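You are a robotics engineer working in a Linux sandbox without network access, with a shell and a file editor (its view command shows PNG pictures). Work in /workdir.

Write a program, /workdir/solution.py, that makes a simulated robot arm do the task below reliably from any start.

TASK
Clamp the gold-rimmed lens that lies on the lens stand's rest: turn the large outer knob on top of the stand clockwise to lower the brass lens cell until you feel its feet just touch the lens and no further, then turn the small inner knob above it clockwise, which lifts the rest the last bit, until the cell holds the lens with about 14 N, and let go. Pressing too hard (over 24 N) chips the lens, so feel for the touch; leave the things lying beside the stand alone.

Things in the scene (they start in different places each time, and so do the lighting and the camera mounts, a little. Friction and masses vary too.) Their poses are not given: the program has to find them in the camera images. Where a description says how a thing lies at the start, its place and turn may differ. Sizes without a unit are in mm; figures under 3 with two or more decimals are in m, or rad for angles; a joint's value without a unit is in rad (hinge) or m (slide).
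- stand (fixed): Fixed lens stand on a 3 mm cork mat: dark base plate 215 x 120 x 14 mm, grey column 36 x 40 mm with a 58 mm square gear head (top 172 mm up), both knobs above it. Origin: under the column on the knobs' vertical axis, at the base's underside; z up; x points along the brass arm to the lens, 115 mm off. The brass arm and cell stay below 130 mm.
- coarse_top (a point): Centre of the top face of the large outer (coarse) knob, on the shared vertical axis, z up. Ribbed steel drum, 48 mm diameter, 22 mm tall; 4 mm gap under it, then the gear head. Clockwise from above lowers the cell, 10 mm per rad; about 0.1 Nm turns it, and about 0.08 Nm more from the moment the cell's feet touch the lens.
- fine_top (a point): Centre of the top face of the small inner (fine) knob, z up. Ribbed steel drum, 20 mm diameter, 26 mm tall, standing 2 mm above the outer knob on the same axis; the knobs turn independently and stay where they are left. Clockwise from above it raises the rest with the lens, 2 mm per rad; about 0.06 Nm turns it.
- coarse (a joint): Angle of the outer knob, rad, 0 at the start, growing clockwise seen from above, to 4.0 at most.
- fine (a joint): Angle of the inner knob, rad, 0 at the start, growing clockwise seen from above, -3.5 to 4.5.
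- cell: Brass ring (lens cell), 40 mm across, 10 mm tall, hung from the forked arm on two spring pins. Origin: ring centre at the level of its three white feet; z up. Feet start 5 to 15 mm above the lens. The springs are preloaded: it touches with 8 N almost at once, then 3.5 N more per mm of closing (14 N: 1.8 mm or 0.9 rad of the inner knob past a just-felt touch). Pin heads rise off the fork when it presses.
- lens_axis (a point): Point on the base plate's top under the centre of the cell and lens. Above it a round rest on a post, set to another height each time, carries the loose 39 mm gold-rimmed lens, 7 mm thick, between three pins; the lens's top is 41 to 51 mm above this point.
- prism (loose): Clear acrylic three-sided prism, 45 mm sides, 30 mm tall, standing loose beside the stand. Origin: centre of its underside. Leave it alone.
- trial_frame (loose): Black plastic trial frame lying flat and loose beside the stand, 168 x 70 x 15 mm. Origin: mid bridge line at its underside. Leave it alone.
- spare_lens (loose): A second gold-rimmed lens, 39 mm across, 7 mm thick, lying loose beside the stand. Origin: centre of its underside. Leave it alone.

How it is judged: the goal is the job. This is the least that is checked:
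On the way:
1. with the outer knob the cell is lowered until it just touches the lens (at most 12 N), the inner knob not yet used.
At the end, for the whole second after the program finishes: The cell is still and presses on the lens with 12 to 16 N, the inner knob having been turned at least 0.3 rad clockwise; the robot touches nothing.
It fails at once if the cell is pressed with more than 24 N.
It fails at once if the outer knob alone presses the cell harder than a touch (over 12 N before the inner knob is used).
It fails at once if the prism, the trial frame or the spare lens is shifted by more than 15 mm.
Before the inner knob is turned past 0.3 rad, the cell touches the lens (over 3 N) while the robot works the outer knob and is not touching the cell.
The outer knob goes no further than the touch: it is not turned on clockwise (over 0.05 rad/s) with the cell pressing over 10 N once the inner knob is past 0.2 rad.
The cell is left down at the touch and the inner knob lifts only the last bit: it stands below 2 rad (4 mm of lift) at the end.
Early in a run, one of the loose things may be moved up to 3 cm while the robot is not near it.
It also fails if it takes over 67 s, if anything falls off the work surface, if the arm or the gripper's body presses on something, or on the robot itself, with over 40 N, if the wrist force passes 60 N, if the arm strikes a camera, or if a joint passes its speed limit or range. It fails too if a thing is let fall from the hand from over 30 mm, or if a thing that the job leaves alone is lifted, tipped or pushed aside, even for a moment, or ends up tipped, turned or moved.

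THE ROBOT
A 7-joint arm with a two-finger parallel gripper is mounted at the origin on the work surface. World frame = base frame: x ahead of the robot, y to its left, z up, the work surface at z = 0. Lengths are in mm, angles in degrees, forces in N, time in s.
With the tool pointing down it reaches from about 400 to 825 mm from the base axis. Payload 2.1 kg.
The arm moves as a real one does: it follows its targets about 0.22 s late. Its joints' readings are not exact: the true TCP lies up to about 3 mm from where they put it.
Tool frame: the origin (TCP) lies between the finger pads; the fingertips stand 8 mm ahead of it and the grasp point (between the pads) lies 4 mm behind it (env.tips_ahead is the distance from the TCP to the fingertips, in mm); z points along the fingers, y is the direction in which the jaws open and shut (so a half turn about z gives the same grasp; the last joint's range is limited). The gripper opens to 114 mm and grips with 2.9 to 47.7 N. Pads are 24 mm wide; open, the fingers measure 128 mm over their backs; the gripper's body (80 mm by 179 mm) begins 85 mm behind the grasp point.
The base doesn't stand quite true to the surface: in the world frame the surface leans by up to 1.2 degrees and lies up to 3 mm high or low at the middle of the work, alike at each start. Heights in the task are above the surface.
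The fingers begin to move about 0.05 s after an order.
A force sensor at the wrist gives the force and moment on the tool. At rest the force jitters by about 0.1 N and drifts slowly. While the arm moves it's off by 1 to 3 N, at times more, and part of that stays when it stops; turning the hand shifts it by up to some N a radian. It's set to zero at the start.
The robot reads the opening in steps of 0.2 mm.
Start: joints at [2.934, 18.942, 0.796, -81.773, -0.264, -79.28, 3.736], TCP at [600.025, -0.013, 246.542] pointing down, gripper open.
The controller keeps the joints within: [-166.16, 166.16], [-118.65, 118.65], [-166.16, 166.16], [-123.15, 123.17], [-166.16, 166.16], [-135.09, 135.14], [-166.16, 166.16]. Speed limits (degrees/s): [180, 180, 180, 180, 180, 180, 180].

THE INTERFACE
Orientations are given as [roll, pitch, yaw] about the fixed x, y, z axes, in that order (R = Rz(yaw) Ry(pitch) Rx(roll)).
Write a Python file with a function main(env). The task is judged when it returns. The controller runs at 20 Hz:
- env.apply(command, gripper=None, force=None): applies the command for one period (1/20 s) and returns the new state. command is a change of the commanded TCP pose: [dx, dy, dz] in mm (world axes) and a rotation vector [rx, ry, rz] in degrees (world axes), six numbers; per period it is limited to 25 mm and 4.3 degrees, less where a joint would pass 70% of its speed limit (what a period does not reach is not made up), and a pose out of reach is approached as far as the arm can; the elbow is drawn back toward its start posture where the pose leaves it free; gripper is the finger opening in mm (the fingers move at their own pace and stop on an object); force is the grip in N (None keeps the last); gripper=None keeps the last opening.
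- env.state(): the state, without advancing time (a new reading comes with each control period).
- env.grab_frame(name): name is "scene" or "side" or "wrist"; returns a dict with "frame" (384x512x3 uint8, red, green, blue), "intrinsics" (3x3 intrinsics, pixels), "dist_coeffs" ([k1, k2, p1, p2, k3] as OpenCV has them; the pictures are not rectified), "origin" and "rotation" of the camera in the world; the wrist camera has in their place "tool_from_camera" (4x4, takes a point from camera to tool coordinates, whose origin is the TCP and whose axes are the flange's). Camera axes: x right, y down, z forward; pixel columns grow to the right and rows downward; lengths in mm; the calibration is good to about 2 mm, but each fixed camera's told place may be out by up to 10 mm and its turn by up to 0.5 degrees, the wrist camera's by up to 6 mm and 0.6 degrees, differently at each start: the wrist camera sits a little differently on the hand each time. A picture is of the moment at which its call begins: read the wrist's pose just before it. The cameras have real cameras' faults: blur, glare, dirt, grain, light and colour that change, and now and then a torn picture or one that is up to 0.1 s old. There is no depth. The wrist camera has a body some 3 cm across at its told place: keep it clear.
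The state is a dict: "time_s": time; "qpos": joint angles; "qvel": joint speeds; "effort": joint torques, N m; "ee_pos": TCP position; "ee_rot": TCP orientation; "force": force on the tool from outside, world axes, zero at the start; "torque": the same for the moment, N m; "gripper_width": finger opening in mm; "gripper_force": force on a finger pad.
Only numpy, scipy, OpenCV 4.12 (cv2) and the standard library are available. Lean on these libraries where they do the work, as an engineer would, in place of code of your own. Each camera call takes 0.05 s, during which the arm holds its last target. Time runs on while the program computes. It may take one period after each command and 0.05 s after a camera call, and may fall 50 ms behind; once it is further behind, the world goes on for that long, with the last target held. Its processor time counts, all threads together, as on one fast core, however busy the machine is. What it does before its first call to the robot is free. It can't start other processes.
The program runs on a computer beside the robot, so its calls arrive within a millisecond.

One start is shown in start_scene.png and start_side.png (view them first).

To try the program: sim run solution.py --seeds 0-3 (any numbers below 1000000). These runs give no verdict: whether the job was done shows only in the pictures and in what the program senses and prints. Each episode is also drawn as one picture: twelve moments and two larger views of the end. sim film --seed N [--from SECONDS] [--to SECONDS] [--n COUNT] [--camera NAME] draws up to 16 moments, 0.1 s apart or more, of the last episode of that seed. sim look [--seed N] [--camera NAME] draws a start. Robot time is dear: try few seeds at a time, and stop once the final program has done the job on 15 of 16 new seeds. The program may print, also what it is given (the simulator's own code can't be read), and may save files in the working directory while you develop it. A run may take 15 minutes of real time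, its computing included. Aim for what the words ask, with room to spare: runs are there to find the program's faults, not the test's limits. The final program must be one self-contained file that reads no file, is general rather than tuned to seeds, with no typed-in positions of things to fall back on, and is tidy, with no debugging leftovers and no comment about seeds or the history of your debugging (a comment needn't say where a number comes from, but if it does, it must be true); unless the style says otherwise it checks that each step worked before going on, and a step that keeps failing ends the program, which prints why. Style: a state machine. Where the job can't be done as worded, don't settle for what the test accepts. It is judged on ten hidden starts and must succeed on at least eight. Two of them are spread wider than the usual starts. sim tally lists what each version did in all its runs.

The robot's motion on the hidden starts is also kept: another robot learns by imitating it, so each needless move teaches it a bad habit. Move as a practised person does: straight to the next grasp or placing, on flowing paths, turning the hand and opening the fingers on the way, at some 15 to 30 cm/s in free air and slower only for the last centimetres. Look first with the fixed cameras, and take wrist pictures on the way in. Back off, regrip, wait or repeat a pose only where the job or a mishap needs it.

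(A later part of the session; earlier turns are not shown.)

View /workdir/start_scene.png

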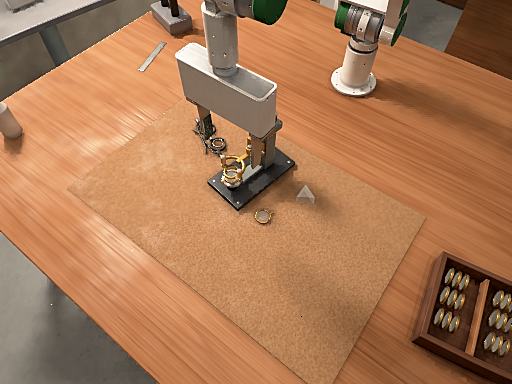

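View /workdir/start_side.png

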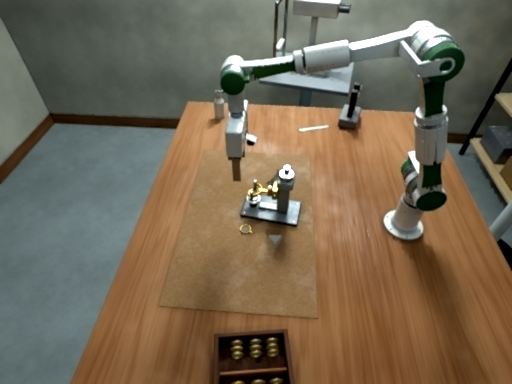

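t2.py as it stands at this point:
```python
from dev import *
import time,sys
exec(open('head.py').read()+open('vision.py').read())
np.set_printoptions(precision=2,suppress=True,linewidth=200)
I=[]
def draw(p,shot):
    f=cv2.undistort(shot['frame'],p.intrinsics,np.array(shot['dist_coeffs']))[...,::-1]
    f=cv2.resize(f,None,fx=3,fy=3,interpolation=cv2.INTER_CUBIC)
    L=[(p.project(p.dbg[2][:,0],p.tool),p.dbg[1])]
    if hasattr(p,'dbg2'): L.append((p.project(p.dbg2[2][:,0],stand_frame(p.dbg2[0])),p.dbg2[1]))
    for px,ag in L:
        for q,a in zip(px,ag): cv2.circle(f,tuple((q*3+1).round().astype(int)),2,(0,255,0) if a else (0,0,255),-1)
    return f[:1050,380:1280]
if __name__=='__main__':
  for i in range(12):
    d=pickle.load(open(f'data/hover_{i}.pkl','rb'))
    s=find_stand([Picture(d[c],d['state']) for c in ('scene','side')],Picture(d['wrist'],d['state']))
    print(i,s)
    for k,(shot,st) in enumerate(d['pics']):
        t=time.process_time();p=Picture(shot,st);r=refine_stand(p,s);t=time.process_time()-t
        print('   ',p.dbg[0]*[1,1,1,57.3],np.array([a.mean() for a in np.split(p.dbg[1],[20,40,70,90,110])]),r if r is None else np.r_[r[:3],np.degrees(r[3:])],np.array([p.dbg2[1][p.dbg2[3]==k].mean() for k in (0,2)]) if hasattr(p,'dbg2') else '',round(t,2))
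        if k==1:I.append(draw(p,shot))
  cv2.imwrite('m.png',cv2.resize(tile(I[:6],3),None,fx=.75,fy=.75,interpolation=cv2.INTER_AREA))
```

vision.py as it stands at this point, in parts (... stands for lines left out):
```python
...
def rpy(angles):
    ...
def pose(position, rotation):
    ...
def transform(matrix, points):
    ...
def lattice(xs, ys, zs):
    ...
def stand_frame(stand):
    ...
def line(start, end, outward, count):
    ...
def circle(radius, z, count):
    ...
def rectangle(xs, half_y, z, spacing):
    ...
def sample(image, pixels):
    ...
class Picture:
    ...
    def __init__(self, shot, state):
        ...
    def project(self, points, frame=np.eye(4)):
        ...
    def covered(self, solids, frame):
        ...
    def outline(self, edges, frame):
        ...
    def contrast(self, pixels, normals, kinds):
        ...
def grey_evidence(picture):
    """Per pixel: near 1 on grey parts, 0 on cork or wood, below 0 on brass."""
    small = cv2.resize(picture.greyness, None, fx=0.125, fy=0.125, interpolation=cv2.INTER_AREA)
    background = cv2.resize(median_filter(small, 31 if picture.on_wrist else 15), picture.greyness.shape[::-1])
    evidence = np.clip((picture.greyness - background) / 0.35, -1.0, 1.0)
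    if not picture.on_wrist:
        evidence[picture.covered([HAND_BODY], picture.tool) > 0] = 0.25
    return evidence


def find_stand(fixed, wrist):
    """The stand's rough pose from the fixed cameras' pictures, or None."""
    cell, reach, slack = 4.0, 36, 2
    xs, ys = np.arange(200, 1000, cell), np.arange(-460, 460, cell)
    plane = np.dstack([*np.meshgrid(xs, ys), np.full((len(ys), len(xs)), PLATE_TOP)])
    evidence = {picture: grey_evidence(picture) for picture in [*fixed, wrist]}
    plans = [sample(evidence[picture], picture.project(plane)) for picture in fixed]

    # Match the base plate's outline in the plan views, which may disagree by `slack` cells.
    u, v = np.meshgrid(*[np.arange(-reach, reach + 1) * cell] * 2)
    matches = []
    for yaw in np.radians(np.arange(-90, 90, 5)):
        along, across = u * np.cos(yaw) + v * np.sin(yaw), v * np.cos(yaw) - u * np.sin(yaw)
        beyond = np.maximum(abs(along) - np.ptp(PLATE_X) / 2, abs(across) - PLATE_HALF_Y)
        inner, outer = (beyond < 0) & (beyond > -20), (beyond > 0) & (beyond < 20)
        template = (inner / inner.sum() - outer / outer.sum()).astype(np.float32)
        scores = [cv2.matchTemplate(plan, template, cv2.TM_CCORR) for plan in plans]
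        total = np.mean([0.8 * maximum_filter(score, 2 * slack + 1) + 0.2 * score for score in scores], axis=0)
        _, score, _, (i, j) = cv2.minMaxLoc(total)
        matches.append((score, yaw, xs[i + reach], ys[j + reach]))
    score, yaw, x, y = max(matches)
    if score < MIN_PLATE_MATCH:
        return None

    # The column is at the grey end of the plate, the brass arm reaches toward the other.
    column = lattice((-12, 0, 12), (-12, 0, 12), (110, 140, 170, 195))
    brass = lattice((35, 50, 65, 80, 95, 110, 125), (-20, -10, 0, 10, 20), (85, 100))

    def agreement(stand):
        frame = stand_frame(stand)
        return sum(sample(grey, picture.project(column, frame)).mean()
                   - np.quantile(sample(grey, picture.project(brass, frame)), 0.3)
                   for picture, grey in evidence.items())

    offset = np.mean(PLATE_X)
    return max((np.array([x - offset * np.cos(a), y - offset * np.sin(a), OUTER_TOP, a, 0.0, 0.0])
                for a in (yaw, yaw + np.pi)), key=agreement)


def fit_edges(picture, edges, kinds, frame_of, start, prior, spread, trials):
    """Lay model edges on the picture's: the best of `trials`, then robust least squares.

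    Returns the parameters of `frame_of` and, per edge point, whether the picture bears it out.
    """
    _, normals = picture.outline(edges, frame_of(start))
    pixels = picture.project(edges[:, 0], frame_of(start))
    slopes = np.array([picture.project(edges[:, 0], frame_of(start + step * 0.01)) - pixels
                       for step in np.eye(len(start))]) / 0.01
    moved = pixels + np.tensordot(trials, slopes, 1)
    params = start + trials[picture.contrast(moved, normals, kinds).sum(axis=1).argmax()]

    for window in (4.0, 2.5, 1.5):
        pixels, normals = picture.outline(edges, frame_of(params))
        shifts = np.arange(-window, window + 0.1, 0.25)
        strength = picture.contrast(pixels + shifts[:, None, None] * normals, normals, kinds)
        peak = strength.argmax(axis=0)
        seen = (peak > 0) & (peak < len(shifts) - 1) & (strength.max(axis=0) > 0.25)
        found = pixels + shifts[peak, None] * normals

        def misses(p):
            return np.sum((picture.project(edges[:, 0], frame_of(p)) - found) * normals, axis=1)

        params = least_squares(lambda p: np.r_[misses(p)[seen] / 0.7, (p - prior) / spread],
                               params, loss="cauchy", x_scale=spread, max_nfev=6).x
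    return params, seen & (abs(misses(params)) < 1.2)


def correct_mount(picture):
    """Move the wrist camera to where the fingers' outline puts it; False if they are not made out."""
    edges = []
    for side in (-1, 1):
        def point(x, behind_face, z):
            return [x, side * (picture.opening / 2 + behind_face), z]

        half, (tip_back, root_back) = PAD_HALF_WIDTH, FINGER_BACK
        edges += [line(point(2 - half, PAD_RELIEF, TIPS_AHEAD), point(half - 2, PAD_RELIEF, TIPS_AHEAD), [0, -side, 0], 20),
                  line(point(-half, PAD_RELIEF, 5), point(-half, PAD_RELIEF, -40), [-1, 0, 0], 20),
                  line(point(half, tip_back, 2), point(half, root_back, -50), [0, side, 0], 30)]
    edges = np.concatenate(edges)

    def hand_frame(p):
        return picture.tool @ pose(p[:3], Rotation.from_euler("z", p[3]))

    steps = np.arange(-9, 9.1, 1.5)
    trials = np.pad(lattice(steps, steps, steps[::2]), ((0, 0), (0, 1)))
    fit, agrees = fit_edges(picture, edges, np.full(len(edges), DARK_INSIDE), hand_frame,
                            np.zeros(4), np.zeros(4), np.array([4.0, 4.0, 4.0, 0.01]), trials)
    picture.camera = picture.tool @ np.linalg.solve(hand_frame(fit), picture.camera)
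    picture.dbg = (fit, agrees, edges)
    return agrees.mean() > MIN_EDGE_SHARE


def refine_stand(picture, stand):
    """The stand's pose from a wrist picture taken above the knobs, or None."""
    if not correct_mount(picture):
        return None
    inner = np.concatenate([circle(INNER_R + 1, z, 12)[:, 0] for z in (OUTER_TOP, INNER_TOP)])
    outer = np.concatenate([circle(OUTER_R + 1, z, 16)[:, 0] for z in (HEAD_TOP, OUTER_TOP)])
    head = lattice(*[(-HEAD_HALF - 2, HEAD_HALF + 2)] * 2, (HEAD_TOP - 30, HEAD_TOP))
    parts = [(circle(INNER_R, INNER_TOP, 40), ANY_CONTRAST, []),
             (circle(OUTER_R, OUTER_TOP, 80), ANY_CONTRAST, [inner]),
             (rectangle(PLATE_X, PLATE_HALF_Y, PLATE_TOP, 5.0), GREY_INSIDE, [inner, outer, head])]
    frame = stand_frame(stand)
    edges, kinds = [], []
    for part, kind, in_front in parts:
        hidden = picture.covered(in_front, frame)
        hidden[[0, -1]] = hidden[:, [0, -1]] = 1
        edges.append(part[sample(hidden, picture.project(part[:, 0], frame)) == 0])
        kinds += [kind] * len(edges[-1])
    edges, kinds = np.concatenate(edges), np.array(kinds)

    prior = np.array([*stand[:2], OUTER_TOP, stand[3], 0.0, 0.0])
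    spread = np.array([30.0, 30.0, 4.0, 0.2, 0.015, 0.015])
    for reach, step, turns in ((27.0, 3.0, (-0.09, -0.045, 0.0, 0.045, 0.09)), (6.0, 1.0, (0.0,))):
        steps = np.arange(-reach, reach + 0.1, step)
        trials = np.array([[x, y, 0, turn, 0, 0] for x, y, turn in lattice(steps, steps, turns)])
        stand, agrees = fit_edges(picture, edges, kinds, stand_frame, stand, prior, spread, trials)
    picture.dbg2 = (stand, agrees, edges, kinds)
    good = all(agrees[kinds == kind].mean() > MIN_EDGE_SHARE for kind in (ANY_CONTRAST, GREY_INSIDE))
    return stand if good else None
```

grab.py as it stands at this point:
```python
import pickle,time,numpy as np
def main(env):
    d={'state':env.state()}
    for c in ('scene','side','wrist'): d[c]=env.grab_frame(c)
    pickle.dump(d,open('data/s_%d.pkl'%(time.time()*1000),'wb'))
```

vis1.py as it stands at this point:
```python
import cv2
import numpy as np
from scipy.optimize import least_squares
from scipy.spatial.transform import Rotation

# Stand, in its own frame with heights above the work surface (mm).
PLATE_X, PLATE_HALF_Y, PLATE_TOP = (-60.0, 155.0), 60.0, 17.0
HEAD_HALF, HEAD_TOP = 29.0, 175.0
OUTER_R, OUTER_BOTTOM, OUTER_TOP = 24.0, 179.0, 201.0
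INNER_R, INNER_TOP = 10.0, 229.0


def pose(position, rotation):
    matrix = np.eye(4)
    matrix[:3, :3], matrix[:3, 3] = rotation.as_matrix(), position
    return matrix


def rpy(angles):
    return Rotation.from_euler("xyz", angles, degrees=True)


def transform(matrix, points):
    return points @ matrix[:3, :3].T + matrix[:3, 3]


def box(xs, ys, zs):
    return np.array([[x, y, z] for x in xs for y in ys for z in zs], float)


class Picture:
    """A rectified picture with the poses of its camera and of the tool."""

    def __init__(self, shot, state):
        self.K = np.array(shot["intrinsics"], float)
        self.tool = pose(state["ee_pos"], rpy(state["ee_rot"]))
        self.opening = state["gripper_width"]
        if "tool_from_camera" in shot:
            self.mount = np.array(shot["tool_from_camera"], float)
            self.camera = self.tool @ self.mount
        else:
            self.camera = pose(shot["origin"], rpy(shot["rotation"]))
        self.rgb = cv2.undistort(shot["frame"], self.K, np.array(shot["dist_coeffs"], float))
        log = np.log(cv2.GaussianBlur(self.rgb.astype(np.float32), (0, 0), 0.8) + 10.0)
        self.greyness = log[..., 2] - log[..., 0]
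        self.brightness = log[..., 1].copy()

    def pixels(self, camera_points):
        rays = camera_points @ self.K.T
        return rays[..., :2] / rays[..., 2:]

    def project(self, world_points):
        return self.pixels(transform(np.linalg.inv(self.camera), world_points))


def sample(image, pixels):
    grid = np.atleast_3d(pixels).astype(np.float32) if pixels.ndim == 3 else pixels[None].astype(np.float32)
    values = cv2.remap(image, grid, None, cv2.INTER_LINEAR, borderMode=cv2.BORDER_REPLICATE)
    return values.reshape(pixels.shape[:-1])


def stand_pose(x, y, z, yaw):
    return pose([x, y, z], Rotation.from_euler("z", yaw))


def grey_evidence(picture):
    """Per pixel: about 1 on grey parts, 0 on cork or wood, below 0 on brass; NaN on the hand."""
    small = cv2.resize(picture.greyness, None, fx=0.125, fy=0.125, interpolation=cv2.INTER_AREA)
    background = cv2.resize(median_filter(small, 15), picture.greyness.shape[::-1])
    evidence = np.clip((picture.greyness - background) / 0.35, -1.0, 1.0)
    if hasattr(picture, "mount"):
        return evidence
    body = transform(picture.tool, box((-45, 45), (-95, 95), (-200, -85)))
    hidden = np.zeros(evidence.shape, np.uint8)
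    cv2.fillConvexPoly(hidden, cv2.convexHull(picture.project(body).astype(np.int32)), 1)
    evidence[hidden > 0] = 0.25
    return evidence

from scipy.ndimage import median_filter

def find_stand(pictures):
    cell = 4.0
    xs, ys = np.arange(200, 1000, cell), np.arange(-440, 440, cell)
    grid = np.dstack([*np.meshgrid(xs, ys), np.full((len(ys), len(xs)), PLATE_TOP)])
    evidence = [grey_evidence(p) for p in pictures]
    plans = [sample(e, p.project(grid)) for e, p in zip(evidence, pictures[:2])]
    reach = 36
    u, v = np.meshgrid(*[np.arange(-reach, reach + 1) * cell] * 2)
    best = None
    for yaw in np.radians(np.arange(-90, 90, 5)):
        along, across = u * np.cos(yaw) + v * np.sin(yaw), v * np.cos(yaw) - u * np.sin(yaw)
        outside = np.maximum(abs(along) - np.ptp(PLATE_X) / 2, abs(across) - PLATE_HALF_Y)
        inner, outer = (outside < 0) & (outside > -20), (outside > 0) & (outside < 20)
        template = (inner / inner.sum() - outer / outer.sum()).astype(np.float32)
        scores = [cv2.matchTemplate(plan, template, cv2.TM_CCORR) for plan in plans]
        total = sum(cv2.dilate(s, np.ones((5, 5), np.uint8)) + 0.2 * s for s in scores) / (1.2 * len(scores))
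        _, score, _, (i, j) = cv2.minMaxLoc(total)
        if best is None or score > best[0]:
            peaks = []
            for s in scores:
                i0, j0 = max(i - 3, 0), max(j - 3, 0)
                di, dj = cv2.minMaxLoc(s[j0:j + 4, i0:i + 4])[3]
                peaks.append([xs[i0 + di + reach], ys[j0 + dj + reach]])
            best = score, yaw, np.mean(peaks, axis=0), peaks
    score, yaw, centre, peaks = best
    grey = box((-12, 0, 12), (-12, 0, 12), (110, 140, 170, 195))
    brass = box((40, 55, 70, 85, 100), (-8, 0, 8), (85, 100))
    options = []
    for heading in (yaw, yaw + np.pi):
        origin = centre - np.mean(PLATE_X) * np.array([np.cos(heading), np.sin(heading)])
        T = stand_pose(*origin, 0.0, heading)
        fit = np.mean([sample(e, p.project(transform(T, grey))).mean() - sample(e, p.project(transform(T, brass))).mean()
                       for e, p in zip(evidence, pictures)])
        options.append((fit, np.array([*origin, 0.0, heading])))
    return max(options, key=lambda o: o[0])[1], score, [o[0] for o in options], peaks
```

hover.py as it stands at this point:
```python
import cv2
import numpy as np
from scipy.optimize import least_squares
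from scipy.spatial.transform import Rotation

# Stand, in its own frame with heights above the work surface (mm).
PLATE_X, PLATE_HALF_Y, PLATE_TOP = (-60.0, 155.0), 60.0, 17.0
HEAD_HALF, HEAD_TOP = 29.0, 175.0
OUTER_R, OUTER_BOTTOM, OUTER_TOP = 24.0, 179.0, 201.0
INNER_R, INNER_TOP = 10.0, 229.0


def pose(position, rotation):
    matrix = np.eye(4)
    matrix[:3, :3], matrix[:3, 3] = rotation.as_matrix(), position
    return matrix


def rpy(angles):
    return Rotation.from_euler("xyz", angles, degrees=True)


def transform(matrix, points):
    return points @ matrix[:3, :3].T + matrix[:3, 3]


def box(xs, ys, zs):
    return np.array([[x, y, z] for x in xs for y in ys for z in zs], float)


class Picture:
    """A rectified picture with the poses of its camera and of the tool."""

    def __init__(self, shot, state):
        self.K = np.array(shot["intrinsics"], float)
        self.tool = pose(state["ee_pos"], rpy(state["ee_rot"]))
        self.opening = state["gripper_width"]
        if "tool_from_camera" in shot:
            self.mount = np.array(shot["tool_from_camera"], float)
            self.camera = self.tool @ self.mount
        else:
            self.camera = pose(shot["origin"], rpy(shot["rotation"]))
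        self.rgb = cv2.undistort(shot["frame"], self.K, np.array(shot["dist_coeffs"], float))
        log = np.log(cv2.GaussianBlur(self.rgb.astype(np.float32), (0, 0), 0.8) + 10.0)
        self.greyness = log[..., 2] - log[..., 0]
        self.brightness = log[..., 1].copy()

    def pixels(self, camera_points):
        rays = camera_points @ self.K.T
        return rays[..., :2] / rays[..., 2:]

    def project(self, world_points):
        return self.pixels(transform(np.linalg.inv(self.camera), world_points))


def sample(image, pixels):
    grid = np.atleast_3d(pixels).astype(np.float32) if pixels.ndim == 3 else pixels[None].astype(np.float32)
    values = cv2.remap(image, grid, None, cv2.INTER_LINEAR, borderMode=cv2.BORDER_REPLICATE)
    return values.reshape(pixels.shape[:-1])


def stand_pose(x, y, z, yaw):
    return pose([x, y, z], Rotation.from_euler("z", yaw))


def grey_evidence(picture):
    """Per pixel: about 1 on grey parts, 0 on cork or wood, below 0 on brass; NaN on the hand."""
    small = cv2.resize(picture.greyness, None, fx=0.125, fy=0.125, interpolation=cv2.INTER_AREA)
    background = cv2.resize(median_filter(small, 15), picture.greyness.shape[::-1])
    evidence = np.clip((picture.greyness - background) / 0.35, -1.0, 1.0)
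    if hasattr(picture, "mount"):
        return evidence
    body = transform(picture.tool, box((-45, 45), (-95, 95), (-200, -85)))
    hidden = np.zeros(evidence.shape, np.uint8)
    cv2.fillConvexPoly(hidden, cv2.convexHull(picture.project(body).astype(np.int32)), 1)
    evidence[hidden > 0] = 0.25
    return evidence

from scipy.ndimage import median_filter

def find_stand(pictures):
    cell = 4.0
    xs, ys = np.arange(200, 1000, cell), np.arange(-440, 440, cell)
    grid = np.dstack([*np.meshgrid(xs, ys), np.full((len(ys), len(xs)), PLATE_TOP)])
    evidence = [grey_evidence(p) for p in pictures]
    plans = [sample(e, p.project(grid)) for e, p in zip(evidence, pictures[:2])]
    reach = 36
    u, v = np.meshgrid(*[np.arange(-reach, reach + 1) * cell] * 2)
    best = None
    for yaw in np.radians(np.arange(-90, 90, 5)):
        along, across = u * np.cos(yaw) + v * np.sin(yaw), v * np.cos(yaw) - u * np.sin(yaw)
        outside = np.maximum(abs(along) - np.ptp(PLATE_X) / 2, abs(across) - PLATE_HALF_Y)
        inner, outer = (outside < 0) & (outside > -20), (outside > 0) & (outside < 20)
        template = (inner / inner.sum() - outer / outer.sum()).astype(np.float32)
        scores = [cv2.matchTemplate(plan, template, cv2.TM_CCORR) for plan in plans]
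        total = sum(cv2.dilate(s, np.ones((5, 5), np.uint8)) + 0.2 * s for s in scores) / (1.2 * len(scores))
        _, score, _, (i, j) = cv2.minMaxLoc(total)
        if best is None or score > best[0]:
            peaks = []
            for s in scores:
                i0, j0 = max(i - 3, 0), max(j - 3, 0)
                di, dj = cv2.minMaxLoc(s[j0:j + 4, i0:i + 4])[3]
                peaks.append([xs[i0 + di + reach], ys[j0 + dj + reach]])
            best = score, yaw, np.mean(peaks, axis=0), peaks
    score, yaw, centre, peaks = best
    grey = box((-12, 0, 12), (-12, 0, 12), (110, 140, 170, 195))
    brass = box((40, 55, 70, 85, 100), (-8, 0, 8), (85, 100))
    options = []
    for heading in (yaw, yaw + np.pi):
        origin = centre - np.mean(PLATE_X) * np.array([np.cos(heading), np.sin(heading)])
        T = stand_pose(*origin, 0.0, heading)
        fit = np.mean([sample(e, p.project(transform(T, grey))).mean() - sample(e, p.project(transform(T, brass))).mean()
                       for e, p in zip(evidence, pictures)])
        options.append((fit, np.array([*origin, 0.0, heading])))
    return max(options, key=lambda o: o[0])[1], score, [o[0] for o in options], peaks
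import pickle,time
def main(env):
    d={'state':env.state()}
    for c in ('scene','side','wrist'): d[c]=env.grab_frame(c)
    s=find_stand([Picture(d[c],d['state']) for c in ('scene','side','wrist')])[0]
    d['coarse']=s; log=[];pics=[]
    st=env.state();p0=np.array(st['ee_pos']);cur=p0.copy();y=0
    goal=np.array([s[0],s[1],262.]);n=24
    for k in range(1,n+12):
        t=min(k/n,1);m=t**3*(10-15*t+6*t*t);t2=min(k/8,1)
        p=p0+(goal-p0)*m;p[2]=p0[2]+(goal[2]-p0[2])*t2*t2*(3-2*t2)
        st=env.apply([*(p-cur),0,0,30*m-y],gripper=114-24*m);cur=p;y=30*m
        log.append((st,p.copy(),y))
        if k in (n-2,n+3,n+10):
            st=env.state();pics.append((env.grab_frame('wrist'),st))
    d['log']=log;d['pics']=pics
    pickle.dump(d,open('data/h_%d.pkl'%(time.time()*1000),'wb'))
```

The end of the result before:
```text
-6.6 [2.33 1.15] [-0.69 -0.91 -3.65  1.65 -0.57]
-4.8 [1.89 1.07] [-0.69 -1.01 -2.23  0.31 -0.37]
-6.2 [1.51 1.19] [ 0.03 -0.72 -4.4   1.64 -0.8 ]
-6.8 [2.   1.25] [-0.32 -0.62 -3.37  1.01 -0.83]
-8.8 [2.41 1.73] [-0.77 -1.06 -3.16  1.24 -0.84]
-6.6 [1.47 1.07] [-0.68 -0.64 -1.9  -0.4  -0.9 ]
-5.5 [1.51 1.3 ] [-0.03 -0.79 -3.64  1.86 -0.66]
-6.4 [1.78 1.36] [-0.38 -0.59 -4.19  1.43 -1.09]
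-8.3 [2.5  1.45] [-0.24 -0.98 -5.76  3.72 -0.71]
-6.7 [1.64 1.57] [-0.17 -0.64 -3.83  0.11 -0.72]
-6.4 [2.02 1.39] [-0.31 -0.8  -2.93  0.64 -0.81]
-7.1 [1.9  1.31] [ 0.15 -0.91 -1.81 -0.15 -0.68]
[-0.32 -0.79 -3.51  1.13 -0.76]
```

```bash
cd /workdir; cat > head.py <<'E'
"""Clamp the lens in the lens stand.

The fixed cameras find the stand and the wrist camera pins down the knobs on the way in. The outer
knob is turned until its torque steps up at the touch. The force that the cell is left pressing with
is read off that step, and the inner knob is turned by the angle that makes up the rest of 14 N.

Lengths are in mm, angles in rad, forces in N, torques in N m and times in s.
"""
from enum import Enum, auto

import cv2
import numpy as np
from scipy.interpolate import CubicHermiteSpline
from scipy.ndimage import maximum_filter, median_filter
from scipy.optimize import least_squares
from scipy.spatial.transform import Rotation

# The stand in its own frame, heights above the work surface. The outlines are as the wrist camera
# sees them, a little inside the nominal sizes.
PLATE_X, PLATE_HALF_Y, PLATE_MIDDLE, PLATE_TOP = (-61.0, 151.5), 59.2, 10.0, 17.0
HEAD_HALF, HEAD_TOP = 29.0, 175.0
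OUTER_R, OUTER_TOP = 23.2, 201.0
INNER_R, INNER_TOP = 9.7, 229.0

# The stand's mechanism.
OUTER_DIAMETER, INNER_DIAMETER = 48.0, 20.0
OUTER_LEAD, INNER_LEAD = 10.0, 2.0  # mm per rad
PRELOAD, SPRING_RATE = 8.0, 3.5  # N, N per mm
PRELOAD_TRAVEL = 0.4  # closing over which the preload builds up
CLAMP_FORCE = 14.0

# The robot; the hand's sizes are in the tool frame.
PERIOD = 0.05
START_TARGET = (600.025, -0.013, 246.542)
TIPS_AHEAD, PAD_HALF_WIDTH, PAD_RELIEF = 8.0, 12.0, 0.8
FINGER_BACK = (6.2, 8.6)  # thickness near the tip and near the root
HAND_BODY = np.array([[x, y, z] for x in (-45, 45) for y in (-95, 95) for z in (-200, -85)], float)

# Vision.
GREY_INSIDE, DARK_INSIDE, ANY_CONTRAST = range(3)
MIN_PLATE_MATCH = 0.25
MIN_EDGE_SHARE = 0.5

# Motion; heights are those of the fingertips above the outer knob's top.
LOOK_HEIGHT, OUTER_GRIP_HEIGHT, INNER_GRIP_HEIGHT, LEAVE_HEIGHT = 56.0, -14.0, 11.0, 60.0
LOOK_OPENING, OUTER_OPENING, INNER_OPENING = 90.0, 66.0, 46.0
WIND_UP = np.radians(25.0)  # anticlockwise head start, so both turns fit in the last joint's range
PEAK_SPEED = 280.0
GRIP_FORCE = 25.0
COMPLIANCE = 0.25  # mm the hand gives per N while it holds a knob
BUMP_FORCE, BIND_FORCE = 12.0, 25.0
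FEEL_SPEED, CLAMP_SPEED = 0.2, 0.8  # rad per s
MAX_OUTER_TURN = 1.9
TOUCH_TORQUE, JAM_TORQUE = 0.025, 0.4
MAX_TRIES = 3


E
python3 - <<'E'
s=open('vision.py').read()
s=s.replace("np.full((len(ys), len(xs)), PLATE_TOP)","np.full((len(ys), len(xs)), PLATE_MIDDLE)")
s=s.replace('''    _, normals = picture.outline(edges, frame_of(start))
    pixels = picture.project(edges[:, 0], frame_of(start))
    slopes = np.array([picture.project(edges[:, 0], frame_of(start + step * 0.01)) - pixels''','''    pixels, normals = picture.outline(edges[::2], frame_of(start))
    slopes = np.array([picture.project(edges[::2, 0], frame_of(start + step * 0.01)) - pixels''')
s=s.replace("picture.contrast(moved, normals, kinds)","picture.contrast(moved, normals, kinds[::2])")
s=s.replace("((27.0, 3.0, (-0.09","((35.0, 2.5, (-0.09")
s=s.replace("circle(INNER_R + 1,","circle(INNER_R + 1.5,").replace("circle(OUTER_R + 1,","circle(OUTER_R + 2,")
open('vision.py','w').write(s)
E
cat > control.py <<'E'
# ---------------------------------------------------------------- the arm

class Failure(Exception):
    """The job cannot go on."""


def ease(share):
    share = np.clip(share, 0.0, 1.0)
    return share * share * (3.0 - 2.0 * share)


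def spline(times, points):
    """A smooth path that starts and ends at rest and holds its last point."""
    path = CubicHermiteSpline(times, points, np.zeros_like(points))
    return lambda t: path(min(t, times[-1]))


class Arm:
    """Keeps the commanded TCP pose, and moves and turns it."""

    def __init__(self, env):
        self.env = env
        self.state = env.state()
        self.target, self.attitude = np.array(START_TARGET), rpy([180.0, 0.0, 0.0])
        self.force_zero = np.zeros(3)

    @property
    def position(self):
        return np.array(self.state["ee_pos"])

    @property
    def rotation(self):
        return rpy(self.state["ee_rot"])

    @property
    def force(self):
        return np.array(self.state["force"]) - self.force_zero

    @property
    def twist(self):
        """Clockwise torque given to a knob, plus a steady offset: wrist sensor and last joint averaged."""
        sensed = -self.rotation.apply([0.0, 0.0, 1.0]) @ self.state["torque"]
        return (sensed + self.state["effort"][-1]) / 2

    def turned_since(self, rotation):
        """Clockwise turn of the hand."""
        return (rotation.inv() * self.rotation).as_rotvec()[2]

    def picture(self, camera):
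        state = self.env.state()
        return Picture(self.env.grab_frame(camera), state)

    def step(self, target, attitude, opening=None):
        turn = (attitude * self.attitude.inv()).as_rotvec(degrees=True)
        self.state = self.env.apply([*(target - self.target), *turn], gripper=opening, force=GRIP_FORCE)
        self.target, self.attitude = np.array(target), attitude

    def hold(self, opening=None):
        self.step(self.target, self.attitude, opening)

    def glide(self, goal, attitude, opening, level_time, height_time, opening_from=0.0):
        """Move in free air, sideways and up or down each in its own time. False on a bump."""
        start, first, first_opening = self.target, self.attitude, self.state["gripper_width"]
        turn = (attitude * first.inv()).as_rotvec()
        duration = max(level_time, height_time)
        self.force_zero = np.array(self.state["force"])
        for t in PERIOD * np.arange(1, np.ceil(duration / PERIOD) + 1):
            share = ease(t / np.array([level_time, level_time, height_time]))
            width = first_opening + (opening - first_opening) * ease((t - opening_from) / (duration - opening_from))
            self.step(start + share * (goal - start), Rotation.from_rotvec(share[0] * turn) * first, width)
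            if np.linalg.norm(self.force) > BUMP_FORCE:
                return False
        return True

    def arrive(self, within):
        """Let the arm catch up with its target's height. False on a bump or if it does not get there."""
        for _ in range(20):
            if np.linalg.norm(self.force) > BUMP_FORCE:
                break
            if abs(self.position[2] - self.target[2]) < within:
                return True
            self.hold()
        return False

    def grip(self, diameter):
        """Close the fingers; True once they hold something of that size."""
        for _ in range(25):
            before = self.state["gripper_width"]
            if before > diameter + 6.0:
                self.force_zero = np.array(self.state["force"])
            self.hold(diameter - 15.0)
            if abs(self.state["gripper_width"] - before) < 0.3 and self.state["gripper_force"] > GRIP_FORCE / 2:
                return self.holds(diameter)
        return False

    def holds(self, diameter):
        return abs(self.state["gripper_width"] - diameter) < 2.5

    def release(self, opening):
        held = self.state["gripper_width"]
        for _ in range(20):
            self.hold(opening)
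            if self.state["gripper_width"] > min(held + 5.0, opening - 1.0):
                return
        raise Failure("the fingers do not open")

    def turn_knob(self, angle, diameter):
        """One period's clockwise turn of the held knob, giving way so that it bears no side load."""
        self.step(self.position + COMPLIANCE * self.force, self.attitude * Rotation.from_euler("z", angle))
        if not self.holds(diameter):
            raise Failure("the knob slipped out of the fingers")
        if np.linalg.norm(self.force) > BIND_FORCE or self.twist > JAM_TORQUE:
            raise Failure("the knob binds")


# ---------------------------------------------------------------- the job

def cell_force(closing):
    """Force on the lens at `closing` mm past the point where the preload is reached."""
    return np.where(closing > 0, PRELOAD + SPRING_RATE * closing, PRELOAD * (1 + closing / PRELOAD_TRAVEL)).clip(0.0)


def fit_touch(angles, torques):
    """The outer knob's angle at which the preload was reached, and the share of the step that was seen."""
    recent = angles > max(angles[-1] - 0.25, 0.03)
    angles, torques = angles[recent], torques[recent]
    knees = angles[-1] + np.arange(-0.15, 0.03, 0.001)
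    rises = cell_force((angles - knees[:, None]) * OUTER_LEAD) * OUTER_LEAD / 1000
    best = np.var(torques - rises, axis=1).argmin()
    return knees[best], np.polyfit(rises[best], torques, 1)[0]


class State(Enum):
    LOCATE = auto()
    APPROACH = auto()
    SIGHT = auto()
    GRIP_OUTER = auto()
    BACK_OFF = auto()
    FEEL_TOUCH = auto()
    CHECK_TOUCH = auto()
    GRIP_INNER = auto()
    CLAMP = auto()
    LEAVE = auto()
    DONE = auto()


class Job:
    """The state machine: each state is the method of its name, and returns the next state."""

    def __init__(self, env):
        self.arm = Arm(env)
        self.setbacks = dict.fromkeys(State, 0)
        self.state = State.LOCATE
        self.stand = None
        self.outer_start = None  # the hand's rotation when it gripped the outer knob
        self.readings = []  # (angle, torque) of the outer knob
        self.touch_force = None

    def run(self):
        try:
            while self.state is not State.DONE:
                self.state = getattr(self, self.state.name.lower())()
        except Failure as failure:
            print(f"Stopped in {self.state.name}: {failure}.")
            for _ in range(10):
                self.arm.hold(LOOK_OPENING)

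    def retry(self, reason, state):
        self.setbacks[self.state] += 1
        if self.setbacks[self.state] >= MAX_TRIES:
            raise Failure(f"{reason} ({MAX_TRIES} tries)")
        print(f"{self.state.name}: {reason}; trying again.")
        return state

    def on_axis(self, height):
        """The TCP position that puts the fingertips on the knobs' axis, `height` above the outer knob."""
        return transform(stand_frame(self.stand), np.array([0.0, 0.0, OUTER_TOP + height + TIPS_AHEAD]))

    def along_axis(self, height):
        """The same, but straight above the TCP's target, which a held knob has centred."""
        axis = stand_frame(self.stand)[:3, 2]
        return self.arm.target + axis * (axis @ (self.on_axis(height) - self.arm.target))

    def grip_attitude(self):
        heading = np.arctan2(self.stand[1], self.stand[0]) + WIND_UP
        return Rotation.from_euler("xy", self.stand[4:]) * Rotation.from_euler("xz", [np.pi, heading])

    def note_outer(self):
        self.readings.append((self.arm.turned_since(self.outer_start), self.arm.twist))
        return np.array(self.readings).T

    def locate(self):
        self.stand = find_stand([self.arm.picture("scene"), self.arm.picture("side")], self.arm.picture("wrist"))
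        if self.stand is None:
            return self.retry("the fixed cameras do not show the stand", State.LOCATE)
        return State.APPROACH

    def approach(self):
        """Rise clear of the inner knob and swing over it."""
        goal = self.on_axis(LOOK_HEIGHT)
        duration = max(0.7, 1.5 * np.linalg.norm(goal - self.arm.target) / PEAK_SPEED)
        if not self.arm.glide(goal, self.grip_attitude(), LOOK_OPENING, duration, 0.35):
            raise Failure("the hand met something on the way to the stand")
        for _ in range(2):
            self.arm.hold()  # the arm runs late: let it slow down for the picture
        return State.SIGHT

    def sight(self):
        for _ in range(3):
            stand = refine_stand(self.arm.picture("wrist"), self.stand)
            if stand is not None:
                self.stand = stand
                return State.GRIP_OUTER
        return self.retry("the wrist camera does not make out the knobs", State.LOCATE)

    def grip_outer(self):
        arm = self.arm
        if not (arm.glide(self.on_axis(OUTER_GRIP_HEIGHT), self.grip_attitude(), OUTER_OPENING, 0.45, 0.7, 0.3)
                and arm.arrive(3.0)):
            return self.retry("the fingers met something on the way down", State.BACK_OFF)
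        if not arm.grip(OUTER_DIAMETER):
            return self.retry("the fingers missed the outer knob", State.BACK_OFF)
        self.outer_start = arm.rotation
        return State.FEEL_TOUCH

    def back_off(self):
        arm = self.arm
        arm.step(arm.position, arm.attitude)
        arm.release(LOOK_OPENING)
        arm.glide(self.along_axis(LOOK_HEIGHT), arm.attitude, LOOK_OPENING, 0.7, 0.7)
        arm.arrive(2.0)
        return State.SIGHT

    def feel_touch(self):
        """Turn the outer knob steadily until its torque rises above that of the stretch just passed."""
        speed = 0.0
        while True:
            speed = min(FEEL_SPEED, speed + FEEL_SPEED / 3)
            self.arm.turn_knob(speed * PERIOD, OUTER_DIAMETER)
            angles, torques = self.note_outer()
            free = torques[(angles > max(angles[-1] - 0.25, 0.03)) & (angles < angles[-1] - 0.05)]
            if len(free) >= 4 and torques[-2:].mean() - np.median(free) > TOUCH_TORQUE:
                return State.CHECK_TOUCH
            if angles[-1] > MAX_OUTER_TURN or len(angles) > 1.5 * MAX_OUTER_TURN / (FEEL_SPEED * PERIOD):
                raise Failure("no touch was felt over the cell's whole travel")

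    def check_touch(self):
        """While the knob comes to rest, see that the torque follows the springs' curve."""
        for _ in range(7):
            self.arm.turn_knob(0.0, OUTER_DIAMETER)
            angles, torques = self.note_outer()
        knee, share = fit_touch(angles, torques)
        self.touch_force = float(cell_force((angles[-1] - knee) * OUTER_LEAD))
        if share < 0.5 or self.touch_force < PRELOAD / 2:
            return self.retry("the rise in torque was not the touch", State.FEEL_TOUCH)
        self.closing = (angles[-1] - knee) * OUTER_LEAD
        print(f"Touch after {angles[-1]:.2f} rad of the outer knob, at about {self.touch_force:.1f} N.")
        return State.GRIP_INNER

    def grip_inner(self):
        arm = self.arm
        arm.release(OUTER_OPENING)
        if not (arm.glide(self.along_axis(INNER_GRIP_HEIGHT), arm.attitude, OUTER_OPENING, 0.35, 0.35)
                and arm.arrive(6.0)):
            raise Failure("the fingers did not get clear of the outer knob")
        if not arm.grip(INNER_DIAMETER):
            return self.retry("the fingers missed the inner knob", State.GRIP_INNER)
        return State.CLAMP

    def clamp(self):
        arm = self.arm
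        goal = ((CLAMP_FORCE - PRELOAD) / SPRING_RATE - self.closing) / INNER_LEAD
        start = arm.rotation
        needed = goal - (start.inv() * arm.attitude).as_rotvec()[2]
        periods = int(np.ceil(1.5 * goal / CLAMP_SPEED / PERIOD))
        for angle in np.diff(needed * ease(np.linspace(0.0, 1.0, periods + 1))):
            arm.turn_knob(angle, INNER_DIAMETER)
        for _ in range(20):
            if abs(arm.turned_since(start) - goal) < 0.015:
                print(f"Inner knob turned {arm.turned_since(start):.2f} rad, for about {CLAMP_FORCE:.0f} N.")
                return State.LEAVE
            arm.turn_knob(0.0, INNER_DIAMETER)
        raise Failure("the inner knob did not reach its angle")

    def leave(self):
        arm = self.arm
        arm.release(INNER_OPENING)
        if not (arm.glide(self.along_axis(LEAVE_HEIGHT), arm.attitude, INNER_OPENING, 0.5, 0.5) and arm.arrive(5.0)):
            raise Failure("the hand did not get clear of the knobs")
        return State.DONE


def main(env):
    Job(env).run()
E
python3 - <<'E'
s=open('control.py').read()
a=s.index("def spline"); b=s.index("class Arm")
s=s[:a]+s[b:]
s=s.replace('''        self.touch_force = float(cell_force((angles[-1] - knee) * OUTER_LEAD))
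        if share < 0.5 or self.touch_force < PRELOAD / 2:''','''        self.closing = (angles[-1] - knee) * OUTER_LEAD
        force = float(cell_force(self.closing))
        if share < 0.5 or force < PRELOAD / 2:''').replace('''        self.closing = (angles[-1] - knee) * OUTER_LEAD
        print''','''        print''').replace("{self.touch_force:.1f}","{force:.1f}").replace("self.touch_force = None","self.closing = None  # how far the outer knob left the cell past the preload")
open('control.py','w').write(s)
E
sed -i '/CubicHermite/d' head.py
cat > build.sh <<'E'
(cat head.py; grep -v 'picture.dbg' vision.py; echo; echo; cat control.py) > solution.py
(sed 's/^def main(env)/def job_main(env)/' solution.py; cat wrap.py) > trial.py
(sed 's/^def main(env)/def job_main(env)/' solution.py; sed 's/VERIFY=False/VERIFY=True/' wrap.py) > verify.py
E
cat > wrap.py <<'E'


import pickle,time
VERIFY=False
class Spy:
    def __init__(s,env): s.env=env;s.log=[];s.pics=[];s.job=None;s.tag=None
    def state(s): return s.env.state()
    def grab_frame(s,n):
        st=s.env.state();f=s.env.grab_frame(n);s.pics.append((n,f,st));return f
    def apply(s,c,gripper=None,force=None):
        st=s.env.apply(c,gripper=gripper,force=force);s.log.append((s.tag or s.job.state.name,st,np.array(c),gripper));return st
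def main(env):
    spy=Spy(env);j=Job(spy);spy.job=j;j.run()
    d=dict(log=spy.log,pics=spy.pics,stand=j.stand,closing=j.closing,readings=j.readings)
    print('stand',np.round(j.stand,3))
    if VERIFY:
        a=j.arm;spy.tag='V'
        for _ in range(20):a.hold()
        a.glide(a.target,a.attitude,90,.5,.5);a.picture('wrist')
        a.glide(j.along_axis(OUTER_GRIP_HEIGHT),a.attitude,66,.8,.8,.5);a.arrive(1);a.grip(48)
        r=a.rotation;B=[];spy.tag='VB'
        for k in range(70): a.turn_knob(-.006,48);B.append((-a.turned_since(r),a.twist))
        d['back']=B
    pickle.dump(d,open('data/r_%d.pkl'%(time.time()*1e6),'wb'))
E
sh build.sh
cat > t6.py <<'E'
from t2 import *
old={}
for i in range(32):
    d=load(i);s=find_stand([Picture(d[c],d['state']) for c in ('scene','side')],Picture(d['wrist'],d['state']));print(i,s[:2].round(),np.degrees(s[3]).round(),end=' | ')
E
python3 t6.py; echo; OMP_NUM_THREADS=1 python3 t2.py | awk 'NR%4==3||NR%4==1'
```

```text
0 [487.  12.] 5.0 | 1 [576. 160.] 15.0 | 2 [588. -64.] -15.0 | 3 [ 484. -104.] 15.0 | 4 [436.  96.] -15.0 | 5 [560.   8.] -15.0 | 6 [439. -64.] -10.0 | 7 [519. 100.] 5.0 | 8 [427. 128.] 10.0 | 9 [585. -75.] 30.0 | 10 [549. -29.] -30.0 | 11 [493. -77.] -20.0 | 12 [587. 160.] 0.0 | 13 [563. 160.] -5.0 | 14 [ 481. -159.] 30.0 | 15 [485. 179.] -30.0 | 16 [503.  36.] -5.0 | 17 [527. -28.] -5.0 | 18 [539.  95.] -25.0 | 19 [507. 108.] -5.0 | 20 [527. -20.] -5.0 | 21 [535.  84.] -10.0 | 22 [473. -15.] 20.0 | 23 [421. 119.] -20.0 | 24 [556.  36.] -15.0 | 25 [ 519. -121.] -25.0 | 26 [513.  47.] -20.0 | 27 [443. -24.] 5.0 | 28 [463. 112.] -5.0 | 29 [579.  24.] -5.0 | 30 [440. -52.] -15.0 | 31 [ 547. -124.] 10.0 | 
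0 [ 484.29 -103.71  201.      0.26    0.      0.  ]
    [ 0.79  0.68 -3.23 -0.05] [1. 1. 1. 1. 1. 1.] [ 484.79 -105.74  198.94   17.25    0.98    0.45] [0.98 0.86] 0.3
1 [588.29 -64.29 201.    -0.26   0.     0.  ]
    [-3.52  1.74  0.44  0.37] [1.   1.   1.   0.65 1.   0.23] [589.77 -86.66 198.32 -13.15   0.83  -0.1 ] [0.84 0.9 ] 0.27
2 [486.92  12.06 201.     0.09   0.     0.  ]
    [-2.72  2.28 -3.32 -0.48] [1.   1.   1.   0.95 0.95 1.  ] [500.06   7.94 199.67   6.05   1.26   0.51] [0.98 0.84] 0.23
3 [576.29 160.29 201.     0.26   0.     0.  ]
    [-1.78 -3.42 -2.04 -0.26] [1.   1.   1.   0.95 0.9  1.  ] [578.36 156.61 202.72  15.33   1.18   0.31] [0.98 0.82] 0.25
4 [560.29   7.71 201.    -0.26   0.     0.  ]
    [ 1.65  0.8   3.27 -0.03] [1.   1.   1.   0.95 0.1  1.  ] [562.27 -21.93 198.58  -2.5    1.11   0.19] [0.96 0.78] 0.26
5 [436.29  95.71 201.    -0.26   0.     0.  ]
    [4.78 2.29 1.37 0.49] [1.   1.   1.   0.95 0.95 0.77] [439.37  97.06 201.98 -13.05   0.93   0.07] [0.9  0.84] 0.26
6 [439.44 -64.14 201.    -0.17   0.     0.  ]
    [ 0.39  2.49 -5.46  0.08] [1.   0.85 1.   1.   0.35 1.  ] [438.88 -69.6  199.72  -6.01   1.1    0.36] [0.9  0.86] 0.38
7 [518.92 100.06 201.     0.09   0.     0.  ]
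    [ 0.31 -0.71 -2.61  0.13] [1.   0.45 1.   1.   1.   1.  ] [527.83  95.77 201.64   3.41   0.71   0.51] [0.98 0.87] 0.25
8 [427.44 128.14 201.     0.17   0.     0.  ]
    [-0.75 -0.98 -2.23  1.17] [0.95 1.   1.   1.   1.   1.  ] [425.58 129.88 202.45  12.29   0.9   -0.06] [0.85 0.84] 0.26
9 [584.81 -74.62 201.     0.52   0.     0.  ]
    [ 0.8   3.32 -2.65  0.38] [1. 1. 1. 1. 1. 1.] [590.7  -87.77 199.5   29.9    0.82  -0.16] [0.98 0.79] 0.24
10 [548.81 -29.38 201.    -0.52   0.     0.  ]
    [-2.64 -3.24  1.56 -0.5 ] [1.   1.   1.   1.   1.   0.67] [547.98 -43.45 199.61 -32.88   1.32   0.2 ] [0.82 0.87] 0.28
11 [493.48 -76.52 201.    -0.35   0.     0.  ]
    [-3.31  2.99  0.71  0.32] [0.95 1.   1.   0.95 1.   0.17] [494.35 -77.37 199.14 -19.08   0.64  -0.06] [0.82 0.84] 0.22
```

```bash
cd /workdir; python3 - <<'E'
s=open('vision.py').read()
s=s.replace('''def find_stand(fixed, wrist):
    """The stand's rough pose from the fixed cameras' pictures, or None."""''','''def find_stand(pictures):
    """The stand's rough pose from one picture of each camera, or None."""''')
s=s.replace("for picture in [*fixed, wrist]}","for picture in pictures}").replace("plans = [sample(evidence[picture], picture.project(plane)) for picture in fixed]","plans = [sample(grey, picture.project(plane)) for picture, grey in evidence.items()]")
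s=s.replace('''        evidence[picture.covered([HAND_BODY], picture.tool) > 0] = 0.25
''','''        evidence[picture.covered([HAND_BODY], picture.tool) > 0] = UNSEEN
    evidence[[0, -1]] = evidence[:, [0, -1]] = UNSEEN
''')
s=s.replace("cell, reach, slack = 4.0, 36, 2","cell, reach, slack = 4.0, 36, 1").replace("np.arange(200, 1000, cell), np.arange(-460, 460, cell)","np.arange(200, 1000, cell), np.arange(-460, 460, cell)")
s=s.replace("0.8 * maximum_filter(score, 2 * slack + 1) + 0.2 * score","maximum_filter(score, 2 * slack + 1) + score").replace("for score in scores], axis=0)","for score in scores], axis=0) / 2")
s=s.replace("    return max((np.array([x - offset","    find_stand.dbg = picture.dbg = (score, [agreement(np.array([x - offset * np.cos(a), y - offset * np.sin(a), OUTER_TOP, a, 0.0, 0.0])) for a in (yaw, yaw + np.pi)]) if (picture:=pictures[0]) else 0  # picture.dbg\n    return max((np.array([x - offset") if 0 else s
s=s.replace("    return max((np.array([x - offset","    find_stand.dbg = (score, [agreement(np.array([x - offset * np.cos(a), y - offset * np.sin(a), OUTER_TOP, a, 0.0, 0.0])) for a in (yaw, yaw + np.pi)])  # picture.dbg\n    return max((np.array([x - offset")
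open('vision.py','w').write(s)
s=open('head.py').read().replace("MIN_PLATE_MATCH","UNSEEN = 0.25  # evidence of grey where a camera cannot see\nMIN_PLATE_MATCH");open('head.py','w').write(s)
s=open('control.py').read().replace('''[self.arm.picture("scene"), self.arm.picture("side")], self.arm.picture("wrist"))''','''[self.arm.picture(camera) for camera in ("scene", "side", "wrist")])''');open('control.py','w').write(s)
for f in ('t2.py','t6.py'):
    s=open(f).read().replace("('scene','side')],Picture(d['wrist'],d['state']))","('scene','side','wrist')])");open(f,'w').write(s)
E
cat > t6.py <<'E'
from t2 import *
I=[]
for i in range(32):
    d=load(i);P=[Picture(d[c],d['state']) for c in ('scene','side','wrist')];s=find_stand(P);print(i,s[:2].round(),np.degrees(s[3]).round(),round(find_stand.dbg[0],2),np.round(find_stand.dbg[1],2))
    w=P[2];f=d['wrist']['frame'][...,::-1].copy();T=stand_frame(s)
    cv2.polylines(f,[w.project(lattice(PLATE_X,(-60,60),[17])[[0,1,3,2]],T).astype(np.int32)],True,(0,0,255),2)
    cv2.circle(f,tuple(w.project(np.array([[0,0,229.]]),T)[0].astype(int)),5,(0,0,255),-1)
    I.append(cv2.resize(f,None,fx=.5,fy=.5,interpolation=cv2.INTER_AREA))
cv2.imwrite('m2.png',tile(I,6))
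E
python3 t6.py;  OMP_NUM_THREADS=1 python3 t2.py | awk 'NR%4==2||NR%4==1' | cut -c1-150; sh build.sh
```

View /workdir/m2.png

```text
0 [491.  12.] 5.0 0.66 [3.39 0.94]
1 [576. 160.] 15.0 0.65 [ 4.37 -0.15]
2 [588. -72.] -15.0 0.5 [ 3.87 -0.23]
3 [ 484. -100.] 15.0 0.51 [3.64 1.25]
4 [440.  96.] -15.0 0.61 [3.44 1.61]
5 [559. -20.] 0.0 0.56 [3.99 1.01]
6 [439. -68.] -5.0 0.53 [2.92 0.89]
7 [523. 100.] 5.0 0.59 [3.87 0.68]
8 [427. 132.] 10.0 0.66 [1.44 1.06]
9 [589. -83.] 30.0 0.51 [3.09 0.38]
10 [545. -33.] -30.0 0.61 [3.6  0.06]
11 [493. -77.] -20.0 0.64 [3.09 0.12]
12 [591. 160.] 0.0 0.66 [3.8  0.52]
13 [567. 160.] -5.0 0.62 [3.64 0.67]
14 [ 481. -163.] 30.0 0.55 [2.54 0.02]
15 [485. 183.] -30.0 0.65 [ 3.05 -0.15]
16 [503.  36.] -5.0 0.5 [2.62 1.3 ]
17 [531. -28.] -5.0 0.57 [3.88 1.13]
18 [539.  87.] -25.0 0.54 [3.44 0.2 ]
19 [507. 108.] -5.0 0.65 [3.38 0.67]
20 [527. -20.] -5.0 0.74 [3.09 1.01]
21 [539.  84.] -10.0 0.59 [3.52 0.68]
22 [473. -23.] 20.0 0.64 [3.78 1.25]
23 [423. 127.] -25.0 0.61 [3.62 0.95]
24 [560.  40.] -15.0 0.63 [4.13 0.67]
25 [ 523. -121.] -25.0 0.57 [3.25 1.61]
26 [513.  39.] -20.0 0.59 [3.94 0.26]
27 [443. -28.] 5.0 0.67 [2.77 1.07]
28 [467. 108.] -5.0 0.56 [2.52 0.15]
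29 [579.  20.] -5.0 0.57 [ 2.84 -0.81]
30 [440. -52.] -15.0 0.64 [2.3  0.76]
31 [ 551. -124.] 10.0 0.55 [3.   2.08]
0 [484.29 -99.71 201.     0.26   0.     0.  ]
    [ 0.98  0.62 -3.27  0.24] [1.   0.6  1.   0.95 1.   1.  ] [ 484.78 -105.73  197.39   17.29    0.77    0.78] [0.99 0.94] 0.24
1 [588.29 -72.29 201.    -0.26   0.     0.  ]
    [-3.71  1.8  -0.27  1.31] [1.   0.6  1.   1.   0.75 0.6 ] [590.54 -86.18 197.89 -12.15   0.67  -0.06] [0.83 0.9 ] 0.23
2 [490.92  12.06 201.     0.09   0.     0.  ]
    [-2.72  2.26 -3.22 -0.39] [1.   1.   1.   1.   0.85 1.  ] [501.55   7.87 200.97   6.33   1.2    0.91] [0.92 0.79] 0.25
3 [576.29 160.29 201.     0.26   0.     0.  ]
    [-1.78 -3.36 -2.17 -0.16] [1.   1.   1.   0.95 0.95 1.  ] [577.98 156.71 201.5   16.25   1.24   0.2 ] [0.97 0.78] 0.31
4 [558.75 -20.   201.     0.     0.     0.  ]
    [1.69 0.78 3.33 0.04] [1. 1. 1. 1. 0. 1.] [562.08 -22.02 198.31  -2.28   1.1    0.31] [0.98 0.81] 0.22
5 [440.29  95.71 201.    -0.26   0.     0.  ]
    [5.17 2.36 1.41 0.19] [1.   1.   1.   0.95 1.   0.  ] [439.62  96.84 203.18 -12.93   1.05   0.86] [0.92 0.76] 0.24
6 [438.92 -68.06 201.    -0.09   0.     0.  ]
    [ 0.62  2.46 -5.37  0.32] [0.95 0.65 1.   1.   0.25 1.  ] [438.97 -69.7  197.9   -5.87   1.04   0.59] [0.88 0.93] 0.25
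7 [522.92 100.06 201.     0.09   0.     0.  ]
    [ 0.26 -0.66 -2.47  0.1 ] [1.  0.9 1.  1.  1.  1. ] [527.98  95.33 202.12   3.91   0.85   0.96] [0.94 0.8 ] 0.26
8 [427.44 132.14 201.     0.17   0.     0.  ]
    [-0.65 -0.93 -2.31  1.13] [0.95 1.   1.   1.   1.   1.  ] [425.94 129.55 202.87  12.9    0.81   0.76] [0.94 0.86] 0.24
9 [588.81 -82.62 201.     0.52   0.     0.  ]
    [ 0.85  3.27 -2.68  0.69] [1.   0.85 1.   1.   1.   1.  ] [590.92 -87.85 198.49  30.19   0.78  -0.11] [0.99 0.76] 0.23
10 [544.81 -33.38 201.    -0.52   0.     0.  ]
    [-2.63 -3.32  1.58 -0.29] [1.  1.  1.  1.  1.  0.7] [548.14 -43.51 198.77 -32.58   1.26   0.36] [0.81 0.92] 0.24
11 [493.48 -76.52 201.    -0.35   0.     0.  ]
    [-3.38  2.93  0.78  0.44] [0.95 1.   0.83 0.95 1.   0.  ] [494.56 -77.26 198.37 -19.     0.48   0.06] [0.85 0.84] 0.28
```

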